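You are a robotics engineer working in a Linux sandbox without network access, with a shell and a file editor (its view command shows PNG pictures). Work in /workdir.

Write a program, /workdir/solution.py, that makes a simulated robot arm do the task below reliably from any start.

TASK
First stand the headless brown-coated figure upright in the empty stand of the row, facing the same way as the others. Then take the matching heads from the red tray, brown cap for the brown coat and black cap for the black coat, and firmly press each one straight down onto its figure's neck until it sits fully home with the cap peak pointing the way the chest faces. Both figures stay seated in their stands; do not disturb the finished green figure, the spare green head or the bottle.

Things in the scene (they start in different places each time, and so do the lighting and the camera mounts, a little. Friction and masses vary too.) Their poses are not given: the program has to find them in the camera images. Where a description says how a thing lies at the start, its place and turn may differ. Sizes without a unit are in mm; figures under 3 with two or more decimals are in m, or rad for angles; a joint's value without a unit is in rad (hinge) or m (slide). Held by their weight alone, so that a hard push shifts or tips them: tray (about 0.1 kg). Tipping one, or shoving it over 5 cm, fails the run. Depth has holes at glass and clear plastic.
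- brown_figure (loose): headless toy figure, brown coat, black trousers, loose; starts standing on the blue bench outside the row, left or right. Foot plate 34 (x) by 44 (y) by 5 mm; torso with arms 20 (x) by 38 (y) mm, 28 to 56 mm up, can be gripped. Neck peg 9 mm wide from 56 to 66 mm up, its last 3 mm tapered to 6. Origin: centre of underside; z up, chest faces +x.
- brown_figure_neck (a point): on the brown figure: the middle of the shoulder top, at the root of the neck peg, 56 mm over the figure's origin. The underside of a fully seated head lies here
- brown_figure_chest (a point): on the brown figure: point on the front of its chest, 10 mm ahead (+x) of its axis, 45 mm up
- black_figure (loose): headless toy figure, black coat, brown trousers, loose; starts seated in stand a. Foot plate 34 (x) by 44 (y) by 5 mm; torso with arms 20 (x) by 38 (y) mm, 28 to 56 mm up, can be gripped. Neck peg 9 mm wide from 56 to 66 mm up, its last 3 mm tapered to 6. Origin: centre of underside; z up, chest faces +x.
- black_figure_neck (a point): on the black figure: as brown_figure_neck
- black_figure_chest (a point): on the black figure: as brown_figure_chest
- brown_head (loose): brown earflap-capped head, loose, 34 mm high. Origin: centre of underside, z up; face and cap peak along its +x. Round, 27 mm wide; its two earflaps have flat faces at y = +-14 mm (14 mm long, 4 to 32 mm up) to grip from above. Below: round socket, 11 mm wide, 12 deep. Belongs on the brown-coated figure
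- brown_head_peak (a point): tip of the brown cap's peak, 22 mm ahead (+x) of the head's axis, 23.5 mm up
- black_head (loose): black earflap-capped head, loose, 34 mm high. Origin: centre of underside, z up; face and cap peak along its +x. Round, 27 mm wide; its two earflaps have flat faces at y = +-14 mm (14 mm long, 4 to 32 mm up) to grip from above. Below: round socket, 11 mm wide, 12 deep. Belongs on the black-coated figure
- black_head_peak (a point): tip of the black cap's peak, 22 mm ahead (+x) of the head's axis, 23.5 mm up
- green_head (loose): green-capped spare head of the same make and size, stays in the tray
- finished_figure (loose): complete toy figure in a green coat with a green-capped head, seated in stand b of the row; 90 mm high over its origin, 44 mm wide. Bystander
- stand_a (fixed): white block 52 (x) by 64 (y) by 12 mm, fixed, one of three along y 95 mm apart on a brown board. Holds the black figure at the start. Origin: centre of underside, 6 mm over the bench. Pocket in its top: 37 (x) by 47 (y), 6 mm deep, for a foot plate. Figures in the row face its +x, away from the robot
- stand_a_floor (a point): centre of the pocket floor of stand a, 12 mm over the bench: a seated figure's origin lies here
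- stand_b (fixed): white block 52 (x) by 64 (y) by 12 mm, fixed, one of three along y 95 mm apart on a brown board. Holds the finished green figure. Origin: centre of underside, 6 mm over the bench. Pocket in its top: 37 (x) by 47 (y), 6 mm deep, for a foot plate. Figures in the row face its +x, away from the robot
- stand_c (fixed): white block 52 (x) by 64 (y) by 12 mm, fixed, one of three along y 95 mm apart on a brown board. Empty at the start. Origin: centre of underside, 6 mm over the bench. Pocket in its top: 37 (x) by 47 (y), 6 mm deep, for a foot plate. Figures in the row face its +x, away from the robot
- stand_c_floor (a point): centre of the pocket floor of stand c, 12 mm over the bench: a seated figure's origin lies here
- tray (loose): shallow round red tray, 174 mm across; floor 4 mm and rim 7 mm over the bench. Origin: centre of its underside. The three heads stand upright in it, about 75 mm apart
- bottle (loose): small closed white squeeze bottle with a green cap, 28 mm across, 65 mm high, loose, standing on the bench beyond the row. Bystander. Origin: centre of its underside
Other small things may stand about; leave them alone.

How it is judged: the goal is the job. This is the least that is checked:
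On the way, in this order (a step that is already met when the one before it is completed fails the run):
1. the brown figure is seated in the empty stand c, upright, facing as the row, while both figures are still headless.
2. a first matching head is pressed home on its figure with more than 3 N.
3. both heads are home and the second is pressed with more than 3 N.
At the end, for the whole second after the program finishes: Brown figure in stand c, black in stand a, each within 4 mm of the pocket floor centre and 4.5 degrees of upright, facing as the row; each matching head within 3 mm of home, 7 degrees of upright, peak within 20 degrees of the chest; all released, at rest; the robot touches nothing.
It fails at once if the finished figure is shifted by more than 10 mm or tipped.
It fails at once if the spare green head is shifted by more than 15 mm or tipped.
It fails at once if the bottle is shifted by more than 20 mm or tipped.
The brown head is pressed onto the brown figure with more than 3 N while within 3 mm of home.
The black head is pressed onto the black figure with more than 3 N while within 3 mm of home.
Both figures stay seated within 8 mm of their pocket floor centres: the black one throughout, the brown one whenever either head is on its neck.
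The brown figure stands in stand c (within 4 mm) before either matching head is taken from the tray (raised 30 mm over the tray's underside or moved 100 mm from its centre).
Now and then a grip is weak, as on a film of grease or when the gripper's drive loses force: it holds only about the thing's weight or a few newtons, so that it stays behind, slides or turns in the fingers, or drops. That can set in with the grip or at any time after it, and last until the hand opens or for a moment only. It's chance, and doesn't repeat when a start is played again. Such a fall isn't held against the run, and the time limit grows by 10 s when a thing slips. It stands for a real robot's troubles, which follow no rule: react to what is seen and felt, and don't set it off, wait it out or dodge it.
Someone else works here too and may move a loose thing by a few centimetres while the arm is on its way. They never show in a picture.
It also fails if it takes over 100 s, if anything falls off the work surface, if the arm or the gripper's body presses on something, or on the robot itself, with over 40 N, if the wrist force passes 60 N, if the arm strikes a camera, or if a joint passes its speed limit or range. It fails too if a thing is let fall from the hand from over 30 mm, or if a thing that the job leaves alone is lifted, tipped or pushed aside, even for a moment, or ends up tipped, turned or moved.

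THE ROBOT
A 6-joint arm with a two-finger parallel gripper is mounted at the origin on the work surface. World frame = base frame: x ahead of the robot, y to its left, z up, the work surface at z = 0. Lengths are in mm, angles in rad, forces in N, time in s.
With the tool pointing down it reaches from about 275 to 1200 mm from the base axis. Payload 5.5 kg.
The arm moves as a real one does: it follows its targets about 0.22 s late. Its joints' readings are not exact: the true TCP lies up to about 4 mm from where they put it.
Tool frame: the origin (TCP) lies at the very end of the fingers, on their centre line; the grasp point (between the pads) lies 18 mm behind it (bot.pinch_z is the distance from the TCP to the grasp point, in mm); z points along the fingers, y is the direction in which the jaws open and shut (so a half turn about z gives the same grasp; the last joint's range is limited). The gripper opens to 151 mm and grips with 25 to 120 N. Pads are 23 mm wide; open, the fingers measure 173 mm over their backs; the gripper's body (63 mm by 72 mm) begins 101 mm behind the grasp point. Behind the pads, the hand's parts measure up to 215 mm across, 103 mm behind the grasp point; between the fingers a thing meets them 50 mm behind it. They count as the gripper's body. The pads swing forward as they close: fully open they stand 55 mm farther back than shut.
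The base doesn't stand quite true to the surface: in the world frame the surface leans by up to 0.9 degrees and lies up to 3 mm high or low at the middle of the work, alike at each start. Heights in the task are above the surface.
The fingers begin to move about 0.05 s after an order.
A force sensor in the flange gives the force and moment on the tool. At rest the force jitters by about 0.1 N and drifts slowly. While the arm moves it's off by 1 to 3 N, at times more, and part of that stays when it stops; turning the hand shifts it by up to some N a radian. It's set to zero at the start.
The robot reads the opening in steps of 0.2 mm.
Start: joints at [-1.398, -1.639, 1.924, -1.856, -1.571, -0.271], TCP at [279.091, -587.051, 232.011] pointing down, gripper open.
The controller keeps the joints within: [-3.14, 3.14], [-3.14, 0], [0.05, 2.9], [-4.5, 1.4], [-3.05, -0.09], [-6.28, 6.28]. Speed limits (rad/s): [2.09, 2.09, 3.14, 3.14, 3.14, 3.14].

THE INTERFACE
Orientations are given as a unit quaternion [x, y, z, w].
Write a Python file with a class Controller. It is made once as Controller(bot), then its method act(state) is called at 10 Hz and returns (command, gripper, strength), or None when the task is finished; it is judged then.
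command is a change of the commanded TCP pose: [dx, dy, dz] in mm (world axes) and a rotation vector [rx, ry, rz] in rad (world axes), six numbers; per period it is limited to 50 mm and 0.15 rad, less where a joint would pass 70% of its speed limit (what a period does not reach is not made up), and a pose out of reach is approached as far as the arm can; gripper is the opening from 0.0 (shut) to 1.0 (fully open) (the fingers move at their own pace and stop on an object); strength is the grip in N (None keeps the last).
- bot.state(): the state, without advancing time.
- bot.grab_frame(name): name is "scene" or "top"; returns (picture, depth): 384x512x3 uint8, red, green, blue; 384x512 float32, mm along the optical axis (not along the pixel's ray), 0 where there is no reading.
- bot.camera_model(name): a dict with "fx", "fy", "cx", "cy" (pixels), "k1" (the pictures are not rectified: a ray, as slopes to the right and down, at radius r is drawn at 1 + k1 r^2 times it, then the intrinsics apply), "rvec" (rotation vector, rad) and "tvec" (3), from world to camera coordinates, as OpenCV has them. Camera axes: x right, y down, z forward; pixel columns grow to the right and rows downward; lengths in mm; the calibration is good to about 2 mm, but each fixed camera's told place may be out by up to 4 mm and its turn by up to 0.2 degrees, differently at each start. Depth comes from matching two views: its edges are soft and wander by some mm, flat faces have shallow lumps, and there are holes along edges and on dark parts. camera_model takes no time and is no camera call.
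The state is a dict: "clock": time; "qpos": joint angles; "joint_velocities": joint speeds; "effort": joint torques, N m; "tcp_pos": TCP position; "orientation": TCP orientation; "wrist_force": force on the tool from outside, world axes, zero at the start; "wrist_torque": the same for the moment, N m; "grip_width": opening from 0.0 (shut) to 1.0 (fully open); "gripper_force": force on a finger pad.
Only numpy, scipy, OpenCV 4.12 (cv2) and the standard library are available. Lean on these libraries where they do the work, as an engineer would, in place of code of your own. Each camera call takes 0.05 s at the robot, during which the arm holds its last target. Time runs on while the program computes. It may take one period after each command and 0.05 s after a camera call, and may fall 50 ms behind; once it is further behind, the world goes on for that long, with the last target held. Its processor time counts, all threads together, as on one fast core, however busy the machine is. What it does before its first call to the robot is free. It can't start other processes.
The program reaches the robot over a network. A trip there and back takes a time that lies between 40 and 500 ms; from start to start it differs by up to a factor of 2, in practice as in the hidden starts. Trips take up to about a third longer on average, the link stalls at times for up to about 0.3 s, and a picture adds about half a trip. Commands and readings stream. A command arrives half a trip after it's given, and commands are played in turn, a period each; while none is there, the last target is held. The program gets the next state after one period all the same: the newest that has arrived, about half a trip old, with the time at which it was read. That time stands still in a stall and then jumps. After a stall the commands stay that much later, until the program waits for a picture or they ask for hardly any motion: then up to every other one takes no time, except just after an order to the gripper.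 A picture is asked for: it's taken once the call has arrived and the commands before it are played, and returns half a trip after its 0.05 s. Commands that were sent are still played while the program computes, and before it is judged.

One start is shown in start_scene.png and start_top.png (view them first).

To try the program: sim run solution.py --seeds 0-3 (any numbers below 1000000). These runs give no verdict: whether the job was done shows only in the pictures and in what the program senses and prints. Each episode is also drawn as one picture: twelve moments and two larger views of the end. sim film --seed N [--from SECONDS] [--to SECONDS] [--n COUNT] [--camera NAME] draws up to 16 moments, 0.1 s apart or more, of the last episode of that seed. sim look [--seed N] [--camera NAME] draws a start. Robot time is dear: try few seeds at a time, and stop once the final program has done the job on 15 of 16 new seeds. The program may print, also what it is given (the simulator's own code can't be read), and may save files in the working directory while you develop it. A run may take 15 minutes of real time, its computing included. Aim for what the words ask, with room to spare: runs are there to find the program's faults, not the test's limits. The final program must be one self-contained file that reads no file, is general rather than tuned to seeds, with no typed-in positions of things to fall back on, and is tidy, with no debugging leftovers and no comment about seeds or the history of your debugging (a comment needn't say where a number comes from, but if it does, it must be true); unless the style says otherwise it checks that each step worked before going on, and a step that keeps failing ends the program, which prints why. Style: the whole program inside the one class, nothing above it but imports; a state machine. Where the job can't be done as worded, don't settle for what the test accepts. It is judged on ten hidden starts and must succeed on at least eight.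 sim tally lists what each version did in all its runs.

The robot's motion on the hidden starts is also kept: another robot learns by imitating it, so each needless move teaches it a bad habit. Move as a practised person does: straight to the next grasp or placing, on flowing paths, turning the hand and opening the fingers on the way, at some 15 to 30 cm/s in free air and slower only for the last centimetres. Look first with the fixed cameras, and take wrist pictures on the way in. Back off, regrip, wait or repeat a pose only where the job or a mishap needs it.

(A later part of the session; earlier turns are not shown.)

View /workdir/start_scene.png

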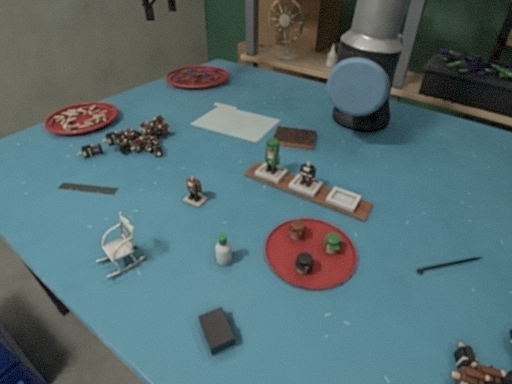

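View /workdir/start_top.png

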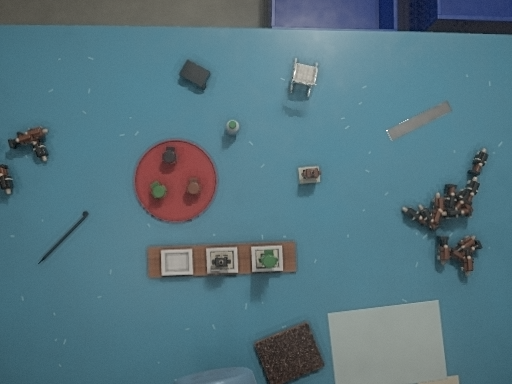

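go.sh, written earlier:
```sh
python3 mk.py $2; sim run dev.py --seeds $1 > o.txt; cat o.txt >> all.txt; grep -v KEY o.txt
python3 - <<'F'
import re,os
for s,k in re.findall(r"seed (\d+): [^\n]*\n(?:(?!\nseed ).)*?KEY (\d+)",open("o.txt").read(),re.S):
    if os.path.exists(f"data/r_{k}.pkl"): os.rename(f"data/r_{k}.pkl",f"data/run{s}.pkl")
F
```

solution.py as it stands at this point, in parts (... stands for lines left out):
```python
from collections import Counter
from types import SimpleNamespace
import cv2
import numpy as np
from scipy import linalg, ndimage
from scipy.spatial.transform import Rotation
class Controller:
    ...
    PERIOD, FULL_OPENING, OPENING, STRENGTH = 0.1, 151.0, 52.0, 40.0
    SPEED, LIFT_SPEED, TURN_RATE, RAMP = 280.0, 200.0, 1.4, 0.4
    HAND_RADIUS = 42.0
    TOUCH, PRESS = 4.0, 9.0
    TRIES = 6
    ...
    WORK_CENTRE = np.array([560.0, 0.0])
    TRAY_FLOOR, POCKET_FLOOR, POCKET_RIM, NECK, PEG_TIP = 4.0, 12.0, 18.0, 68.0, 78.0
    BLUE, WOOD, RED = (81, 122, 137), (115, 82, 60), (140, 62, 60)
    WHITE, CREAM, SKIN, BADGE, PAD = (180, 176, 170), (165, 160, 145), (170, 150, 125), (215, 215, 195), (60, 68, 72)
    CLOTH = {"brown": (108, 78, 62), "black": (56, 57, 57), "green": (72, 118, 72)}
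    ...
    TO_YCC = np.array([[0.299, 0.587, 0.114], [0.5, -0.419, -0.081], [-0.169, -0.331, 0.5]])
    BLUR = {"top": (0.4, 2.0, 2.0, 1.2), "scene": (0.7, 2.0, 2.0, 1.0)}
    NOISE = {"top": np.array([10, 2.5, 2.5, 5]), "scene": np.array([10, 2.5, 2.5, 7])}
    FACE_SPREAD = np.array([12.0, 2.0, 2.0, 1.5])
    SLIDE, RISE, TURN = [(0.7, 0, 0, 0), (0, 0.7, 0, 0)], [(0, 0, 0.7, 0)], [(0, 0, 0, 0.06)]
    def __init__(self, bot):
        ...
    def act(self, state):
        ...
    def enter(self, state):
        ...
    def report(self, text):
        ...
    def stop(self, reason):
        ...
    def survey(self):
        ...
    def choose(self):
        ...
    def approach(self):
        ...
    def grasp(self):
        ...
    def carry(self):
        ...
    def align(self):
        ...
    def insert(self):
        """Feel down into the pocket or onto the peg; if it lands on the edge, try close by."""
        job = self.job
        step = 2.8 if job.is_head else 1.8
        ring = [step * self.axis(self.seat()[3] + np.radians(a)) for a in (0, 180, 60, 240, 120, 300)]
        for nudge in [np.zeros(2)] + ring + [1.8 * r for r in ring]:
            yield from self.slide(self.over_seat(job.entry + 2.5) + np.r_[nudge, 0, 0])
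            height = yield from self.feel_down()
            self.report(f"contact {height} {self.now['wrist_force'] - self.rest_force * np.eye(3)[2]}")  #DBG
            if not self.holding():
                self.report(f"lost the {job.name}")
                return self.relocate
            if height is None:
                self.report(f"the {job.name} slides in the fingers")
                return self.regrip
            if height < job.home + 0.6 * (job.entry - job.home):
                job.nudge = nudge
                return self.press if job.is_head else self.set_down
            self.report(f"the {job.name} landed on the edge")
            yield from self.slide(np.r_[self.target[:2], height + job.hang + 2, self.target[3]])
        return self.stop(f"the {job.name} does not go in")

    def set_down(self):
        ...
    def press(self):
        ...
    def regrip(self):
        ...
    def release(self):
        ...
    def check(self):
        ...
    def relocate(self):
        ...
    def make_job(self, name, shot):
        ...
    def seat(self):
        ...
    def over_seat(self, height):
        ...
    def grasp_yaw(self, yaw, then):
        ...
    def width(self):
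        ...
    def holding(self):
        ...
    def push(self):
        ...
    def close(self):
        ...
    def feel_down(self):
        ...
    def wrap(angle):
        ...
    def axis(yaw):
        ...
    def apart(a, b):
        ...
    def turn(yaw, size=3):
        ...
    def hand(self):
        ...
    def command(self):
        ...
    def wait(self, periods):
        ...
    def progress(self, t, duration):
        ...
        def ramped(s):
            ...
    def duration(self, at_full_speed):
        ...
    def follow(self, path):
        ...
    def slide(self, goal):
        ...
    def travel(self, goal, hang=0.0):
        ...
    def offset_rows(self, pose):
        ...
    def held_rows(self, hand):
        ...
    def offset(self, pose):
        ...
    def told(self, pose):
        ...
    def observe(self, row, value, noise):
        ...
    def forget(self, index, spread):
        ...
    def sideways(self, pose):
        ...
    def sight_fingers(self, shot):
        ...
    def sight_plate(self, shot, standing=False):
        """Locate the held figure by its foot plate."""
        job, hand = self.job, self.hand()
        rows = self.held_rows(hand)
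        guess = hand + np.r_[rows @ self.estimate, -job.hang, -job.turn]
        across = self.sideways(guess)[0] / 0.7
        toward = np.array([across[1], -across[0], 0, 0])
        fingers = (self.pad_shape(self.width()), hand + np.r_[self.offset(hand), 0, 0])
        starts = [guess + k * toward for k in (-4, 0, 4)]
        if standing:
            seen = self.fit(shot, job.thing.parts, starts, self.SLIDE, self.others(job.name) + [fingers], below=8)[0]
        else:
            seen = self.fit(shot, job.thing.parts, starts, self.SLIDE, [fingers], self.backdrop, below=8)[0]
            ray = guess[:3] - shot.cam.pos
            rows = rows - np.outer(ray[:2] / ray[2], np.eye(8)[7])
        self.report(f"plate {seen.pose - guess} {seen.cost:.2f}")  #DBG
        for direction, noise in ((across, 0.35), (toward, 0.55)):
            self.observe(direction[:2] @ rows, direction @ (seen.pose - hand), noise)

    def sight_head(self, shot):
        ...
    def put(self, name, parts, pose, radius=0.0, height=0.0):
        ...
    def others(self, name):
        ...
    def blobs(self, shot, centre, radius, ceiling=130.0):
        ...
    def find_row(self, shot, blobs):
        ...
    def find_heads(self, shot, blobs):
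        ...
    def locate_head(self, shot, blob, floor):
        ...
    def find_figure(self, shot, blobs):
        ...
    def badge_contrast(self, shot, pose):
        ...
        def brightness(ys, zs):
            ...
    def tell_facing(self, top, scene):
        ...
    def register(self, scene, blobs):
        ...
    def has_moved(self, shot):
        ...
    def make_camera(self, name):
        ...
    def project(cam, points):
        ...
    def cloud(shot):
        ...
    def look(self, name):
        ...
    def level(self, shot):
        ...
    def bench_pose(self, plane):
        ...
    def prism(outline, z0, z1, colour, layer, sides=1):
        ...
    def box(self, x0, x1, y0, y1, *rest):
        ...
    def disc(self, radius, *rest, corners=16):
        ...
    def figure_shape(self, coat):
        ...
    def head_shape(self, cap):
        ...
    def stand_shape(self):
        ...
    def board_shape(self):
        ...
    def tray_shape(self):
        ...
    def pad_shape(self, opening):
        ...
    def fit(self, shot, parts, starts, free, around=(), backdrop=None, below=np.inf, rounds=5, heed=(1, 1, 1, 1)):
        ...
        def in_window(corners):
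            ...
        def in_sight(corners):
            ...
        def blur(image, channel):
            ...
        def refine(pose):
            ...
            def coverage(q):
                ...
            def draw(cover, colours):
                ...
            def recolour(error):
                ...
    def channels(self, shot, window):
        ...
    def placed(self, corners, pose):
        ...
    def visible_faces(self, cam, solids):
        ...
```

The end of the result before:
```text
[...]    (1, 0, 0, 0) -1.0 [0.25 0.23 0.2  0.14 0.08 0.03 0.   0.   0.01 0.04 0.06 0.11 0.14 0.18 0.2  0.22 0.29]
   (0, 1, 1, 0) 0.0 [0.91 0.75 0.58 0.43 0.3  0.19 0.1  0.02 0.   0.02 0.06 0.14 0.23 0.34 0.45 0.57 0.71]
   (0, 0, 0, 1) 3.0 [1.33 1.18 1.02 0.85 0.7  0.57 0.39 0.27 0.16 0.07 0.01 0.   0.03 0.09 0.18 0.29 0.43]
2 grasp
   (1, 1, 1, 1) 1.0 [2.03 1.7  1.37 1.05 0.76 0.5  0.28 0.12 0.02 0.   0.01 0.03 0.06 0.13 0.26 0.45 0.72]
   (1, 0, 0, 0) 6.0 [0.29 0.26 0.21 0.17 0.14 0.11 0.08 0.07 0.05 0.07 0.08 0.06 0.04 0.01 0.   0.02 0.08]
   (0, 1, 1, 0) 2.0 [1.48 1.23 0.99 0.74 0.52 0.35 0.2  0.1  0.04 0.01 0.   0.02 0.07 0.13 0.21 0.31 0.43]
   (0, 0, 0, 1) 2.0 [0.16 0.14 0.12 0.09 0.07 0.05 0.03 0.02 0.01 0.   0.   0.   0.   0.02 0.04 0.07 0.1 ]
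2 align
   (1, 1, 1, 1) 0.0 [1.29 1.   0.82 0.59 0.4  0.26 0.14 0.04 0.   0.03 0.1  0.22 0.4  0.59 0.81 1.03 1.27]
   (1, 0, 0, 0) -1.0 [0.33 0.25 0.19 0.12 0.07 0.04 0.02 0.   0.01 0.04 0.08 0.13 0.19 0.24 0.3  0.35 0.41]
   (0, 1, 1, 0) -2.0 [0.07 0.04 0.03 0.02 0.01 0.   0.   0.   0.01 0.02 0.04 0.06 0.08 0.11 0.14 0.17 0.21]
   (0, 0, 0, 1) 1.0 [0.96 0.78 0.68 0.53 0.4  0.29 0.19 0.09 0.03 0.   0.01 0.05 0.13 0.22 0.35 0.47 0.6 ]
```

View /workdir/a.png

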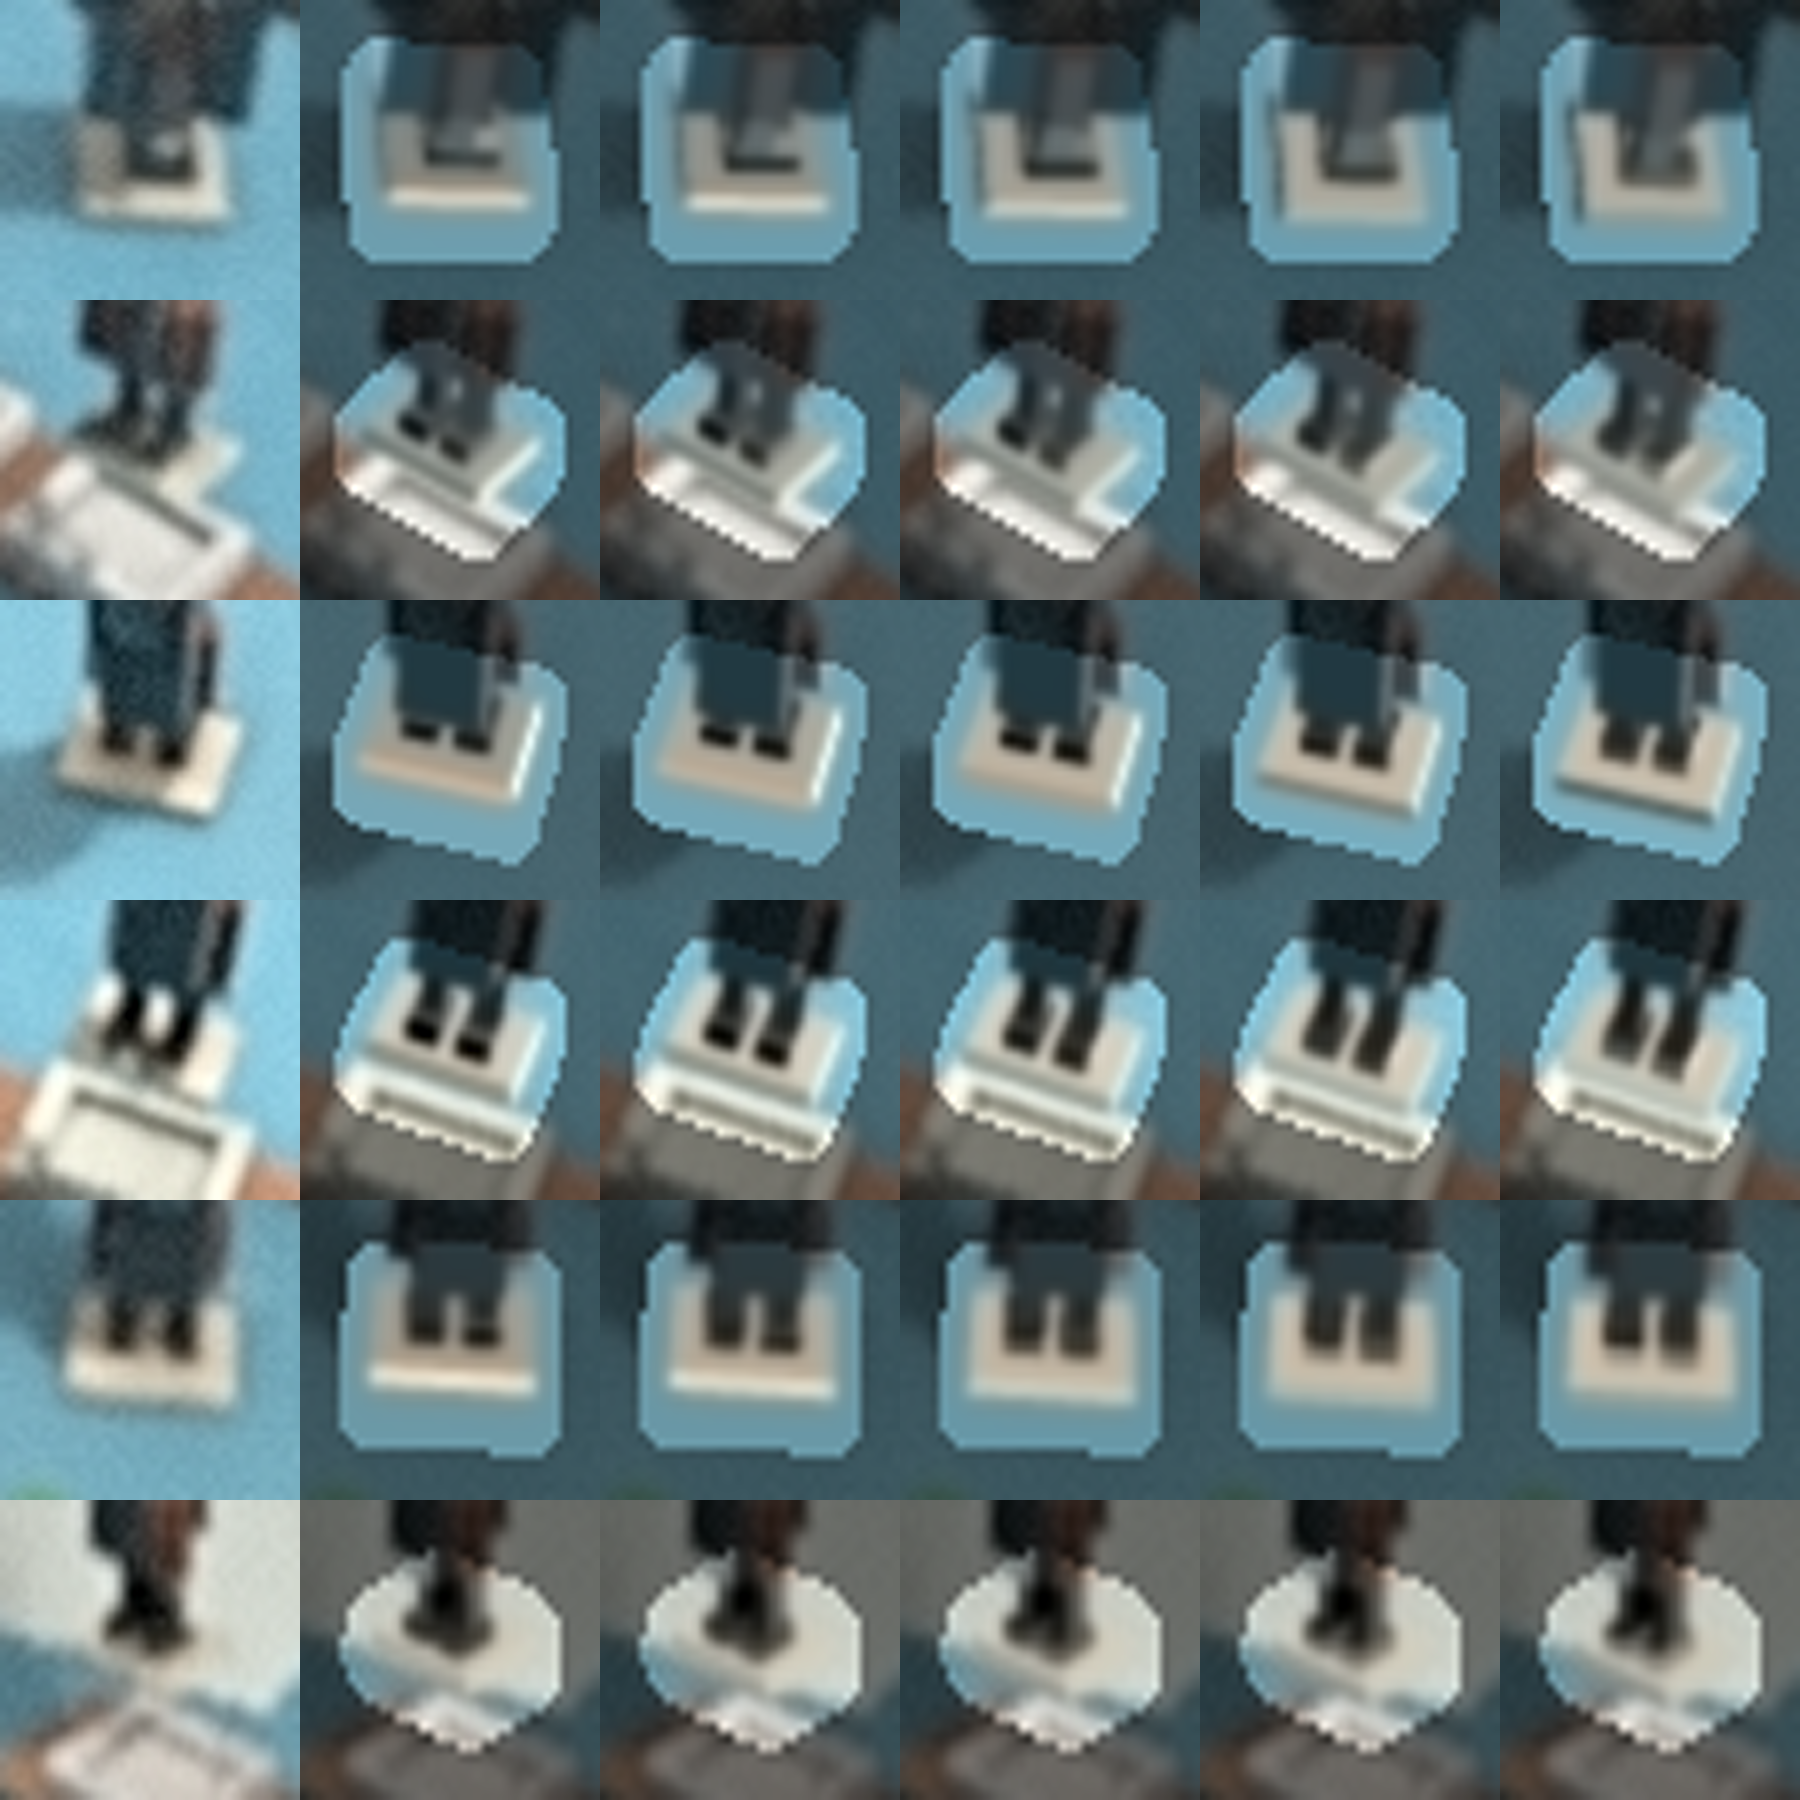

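```bash
cd /workdir; cat > hook1.py <<'E'

Dev=Controller
class Controller(Dev):
    def align(s):
        for h in (85,68):
            yield from s.slide(s.over_seat(h)); yield from s.wait(3); s.look("scene")
        s.look("top")
        yield from s.slide(s.over_seat(52))
        return (yield from Base.align(s))
    def release(s):
        s.target[2]=s.hand()[2]+0.3; yield from s.wait(5); s.L["rel"]=s.hand(); s.L["job"]=(s.job.hang,s.job.turn); s.look("scene")
        return (yield from Base.release(s))
    def check(s):
        yield from s.wait(2); s.look("scene")
        yield from s.slide(np.r_[s.target[:2],130,s.target[3]])
        yield from s.travel(np.r_[430,min(s.target[1]-130,-130),170,s.target[3]]); yield from s.wait(3)
        top=s.look("top"); t=s.job.thing
        p=s.fit(top,t.parts,s.seat(),s.SLIDE+s.TURN,s.others("brown figure"),rounds=8)[0].pose
        s.L.update(truth=p,things=s.things,bench=(s.bench_rot,s.bench_shift),cams={n:(c.rot,c.pos) for n,c in s.cameras.items()})
        print("truth",p-s.seat(),"offset",p-s.L["rel"])
E
sed -i 's/for a in (0, 180, 60, 240, 120, 300)/for a in (0, 180, 60, 240, 120, 300)/' solution.py
python3 - <<'E'
s=open("/workdir/solution.py").read()
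s=s.replace("[fingers], self.backdrop, below=8)[0]","[fingers], self.backdrop, below=8, heed=(1, 0.5, 0.5, 0))[0]")
open("/workdir/solution.py","w").write(s)
E
bash go.sh 3-10 hook1.py | grep -v "obs\|moved?\|register\|facing\|drawn\|printed\|contact"
```

```text
seed 3: ran (24.79 s, 1.08 s of it while the program computed)
  peaks (forces smoothed over 0.04 s; joint_speed as a share of its limit): {'wrist_N': 17.16, 'joint_speed': 0.27}; upsets: ['brown_figure was moved 25 mm at 3.3 s']
      4.5 s: the brown figure has been moved
      8.1 s: fingers [ 2.56 -3.15 11.28  0.  ] 2.84
      9.8 s: plate [ 0.26 -0.36  0.    0.  ] 1.14
     14.3 s: plate [-0.12  0.14  0.    0.  ] 1.26
     15.9 s: the brown figure landed on the edge
     16.9 s: the brown figure landed on the edge
     19.1 s: placed [-1.25 -0.02] est [ 2.8  -2.98 -0.    0.   -0.    0.    0.35  0.14]
    truth [-0.41  0.93  0.    0.  ] offset [  3.9   -2.43 -31.62   1.57]
seed 4: ran (21.02 s, 0.88 s of it while the program computed)
  peaks (forces smoothed over 0.04 s; joint_speed as a share of its limit): {'wrist_N': 17.16, 'joint_speed': 0.28}
      5.4 s: fingers [ 0.29 -0.7  11.97  0.  ] 2.96
      7.2 s: plate [0.29 0.69 0.   0.  ] 2.76
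     12.1 s: plate [-2.88 -2.49  0.    0.  ] 0.93
     15.0 s: placed [-0.09 -0.33] est [-0.29 -0.81  0.    0.    0.    0.    0.27  0.67]
    truth [-0.07  0.04  0.    0.  ] offset [ -0.15  -0.95 -31.27   1.57]
seed 5: ran (28.68 s, 0.87 s of it while the program computed)
  peaks (forces smoothed over 0.04 s; joint_speed as a share of its limit): {'wrist_N': 15.77, 'joint_speed': 0.29}
      5.1 s: fingers [-0.3   0.92  9.07  0.  ] 3.40
      6.8 s: plate [-0.92 -1.26  0.    0.  ] 2.31
     11.2 s: plate [ 0.63 -0.14  0.    0.  ] 1.10
     12.8 s: the brown figure landed on the edge
     13.8 s: the brown figure landed on the edge
     15.0 s: the brown figure landed on the edge
     16.1 s: the brown figure landed on the edge
     17.2 s: the brown figure landed on the edge
     18.2 s: the brown figure landed on the edge
     19.3 s: the brown figure landed on the edge
     20.3 s: the brown figure landed on the edge
     22.4 s: placed [-1.5   0.09] est [-0.39  0.76 -0.   -0.    0.    0.    1.06  0.27]
    truth [ 0.56  2.08  0.   -0.02] offset [  2.72   1.52 -31.34   1.55]
seed 6: ran (21.35 s, 0.82 s of it while the program computed)
  peaks (forces smoothed over 0.04 s; joint_speed as a share of its limit): {'wrist_N': 12.46, 'joint_speed': 0.31}
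      4.9 s: fingers [ 0.77 -2.16 11.31  0.  ] 3.13
      6.6 s: plate [-0.52  0.55  0.    0.  ] 1.61
     12.6 s: plate [-0.39 -4.5   0.    0.  ] 0.71
     15.4 s: placed [-0.14 -0.26] est [ 0.81 -2.82 -0.   -0.    0.    0.01 -0.05  0.71]
    truth [-0.66 -0.31  0.    0.01] offset [  0.95  -4.22 -31.12   1.58]
seed 7: ran (22.46 s, 0.94 s of it while the program computed)
  peaks (forces smoothed over 0.04 s; joint_speed as a share of its limit): {'wrist_N': 30.61, 'joint_speed': 0.28}
      5.6 s: fingers [ 0.09 -1.16 10.88  0.  ] 4.57
      7.3 s: plate [0.15 0.3  0.   0.  ] 0.94
     13.6 s: plate [-0.06 -2.45  0.    0.  ] 0.86
     16.5 s: placed [-0.08 -0.19] est [ 0.58 -2.04 -0.   -0.    0.    0.    0.04  0.26]
    truth [ 0.63 -0.15  0.    0.  ] offset [  1.3   -2.5  -31.52   1.57]
seed 8: ran (26.73 s, 0.84 s of it while the program computed)
  peaks (forces smoothed over 0.04 s; joint_speed as a share of its limit): {'wrist_N': 13.04, 'joint_speed': 0.43}; upsets: ['brown_figure was moved 16 mm at 4.6 s']
      5.2 s: the brown figure has been moved
      9.2 s: fingers [ 0.58 -2.88 10.63  0.  ] 2.08
     11.0 s: plate [-0.61 -1.78  0.    0.  ] 1.53
     16.1 s: plate [ 0.22 -1.15  0.    0.  ] 0.91
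     17.8 s: the brown figure landed on the edge
     18.8 s: the brown figure landed on the edge
     21.0 s: placed [-1.34  0.01] est [ 2.06 -2.51 -0.   -0.    0.    0.    3.04  0.36]
    truth [ 0.2  -0.46  0.    0.  ] offset [  3.82  -6.03 -31.36   1.57]
seed 9: ran (33.14 s, 1.02 s of it while the program computed)
  peaks (forces smoothed over 0.04 s; joint_speed as a share of its limit): {'wrist_N': 29.91, 'joint_speed': 0.3}; upsets: ['brown_figure was moved 22 mm at 3.9 s']
      4.5 s: the brown figure has been moved
      7.9 s: fingers [ 1.94 -2.48  6.99  0.  ] 3.00
      9.6 s: plate [ 2.47 -0.33  0.    0.  ] 1.88
     14.9 s: plate [2.12 2.7  0.   0.  ] 1.26
     16.6 s: the brown figure landed on the edge
     17.7 s: the brown figure landed on the edge
     18.9 s: the brown figure landed on the edge
     19.9 s: the brown figure landed on the edge
     21.1 s: the brown figure landed on the edge
     22.2 s: the brown figure landed on the edge
     23.4 s: the brown figure landed on the edge
     24.5 s: the brown figure landed on the edge
     26.8 s: placed [-1.5   0.22] est [ 5.05 -0.29 -0.    0.   -0.    0.    1.23  0.1 ]
    truth [ 0.12  0.7   0.   -0.01] offset [  7.74  -0.22 -31.26   1.56]
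seed 10: ran (25.22 s, 0.89 s of it while the program computed)
  peaks (forces smoothed over 0.04 s; joint_speed as a share of its limit): {'wrist_N': 46.77, 'joint_speed': 0.24}
      4.4 s: fingers [ 2.29 -2.44  9.74  0.  ] 2.86
      6.1 s: plate [ 1.06 -0.64  0.    0.  ] 1.83
      6.8 s: lost the brown figure
     10.7 s: fingers [ 2.43 -1.99 10.31  0.  ] 3.06
     12.3 s: plate [ 0.71 -0.01  0.    0.  ] 1.74
     17.0 s: plate [-1.14 -0.83  0.    0.  ] 0.51
     19.5 s: placed [-0.35 -0.18] est [ 2.47 -1.93  0.    0.    0.    0.    0.69  0.12]
    truth [-0.4   0.66  0.   -0.02] offset [  2.15  -1.75 -31.74   1.55]
8 run
```

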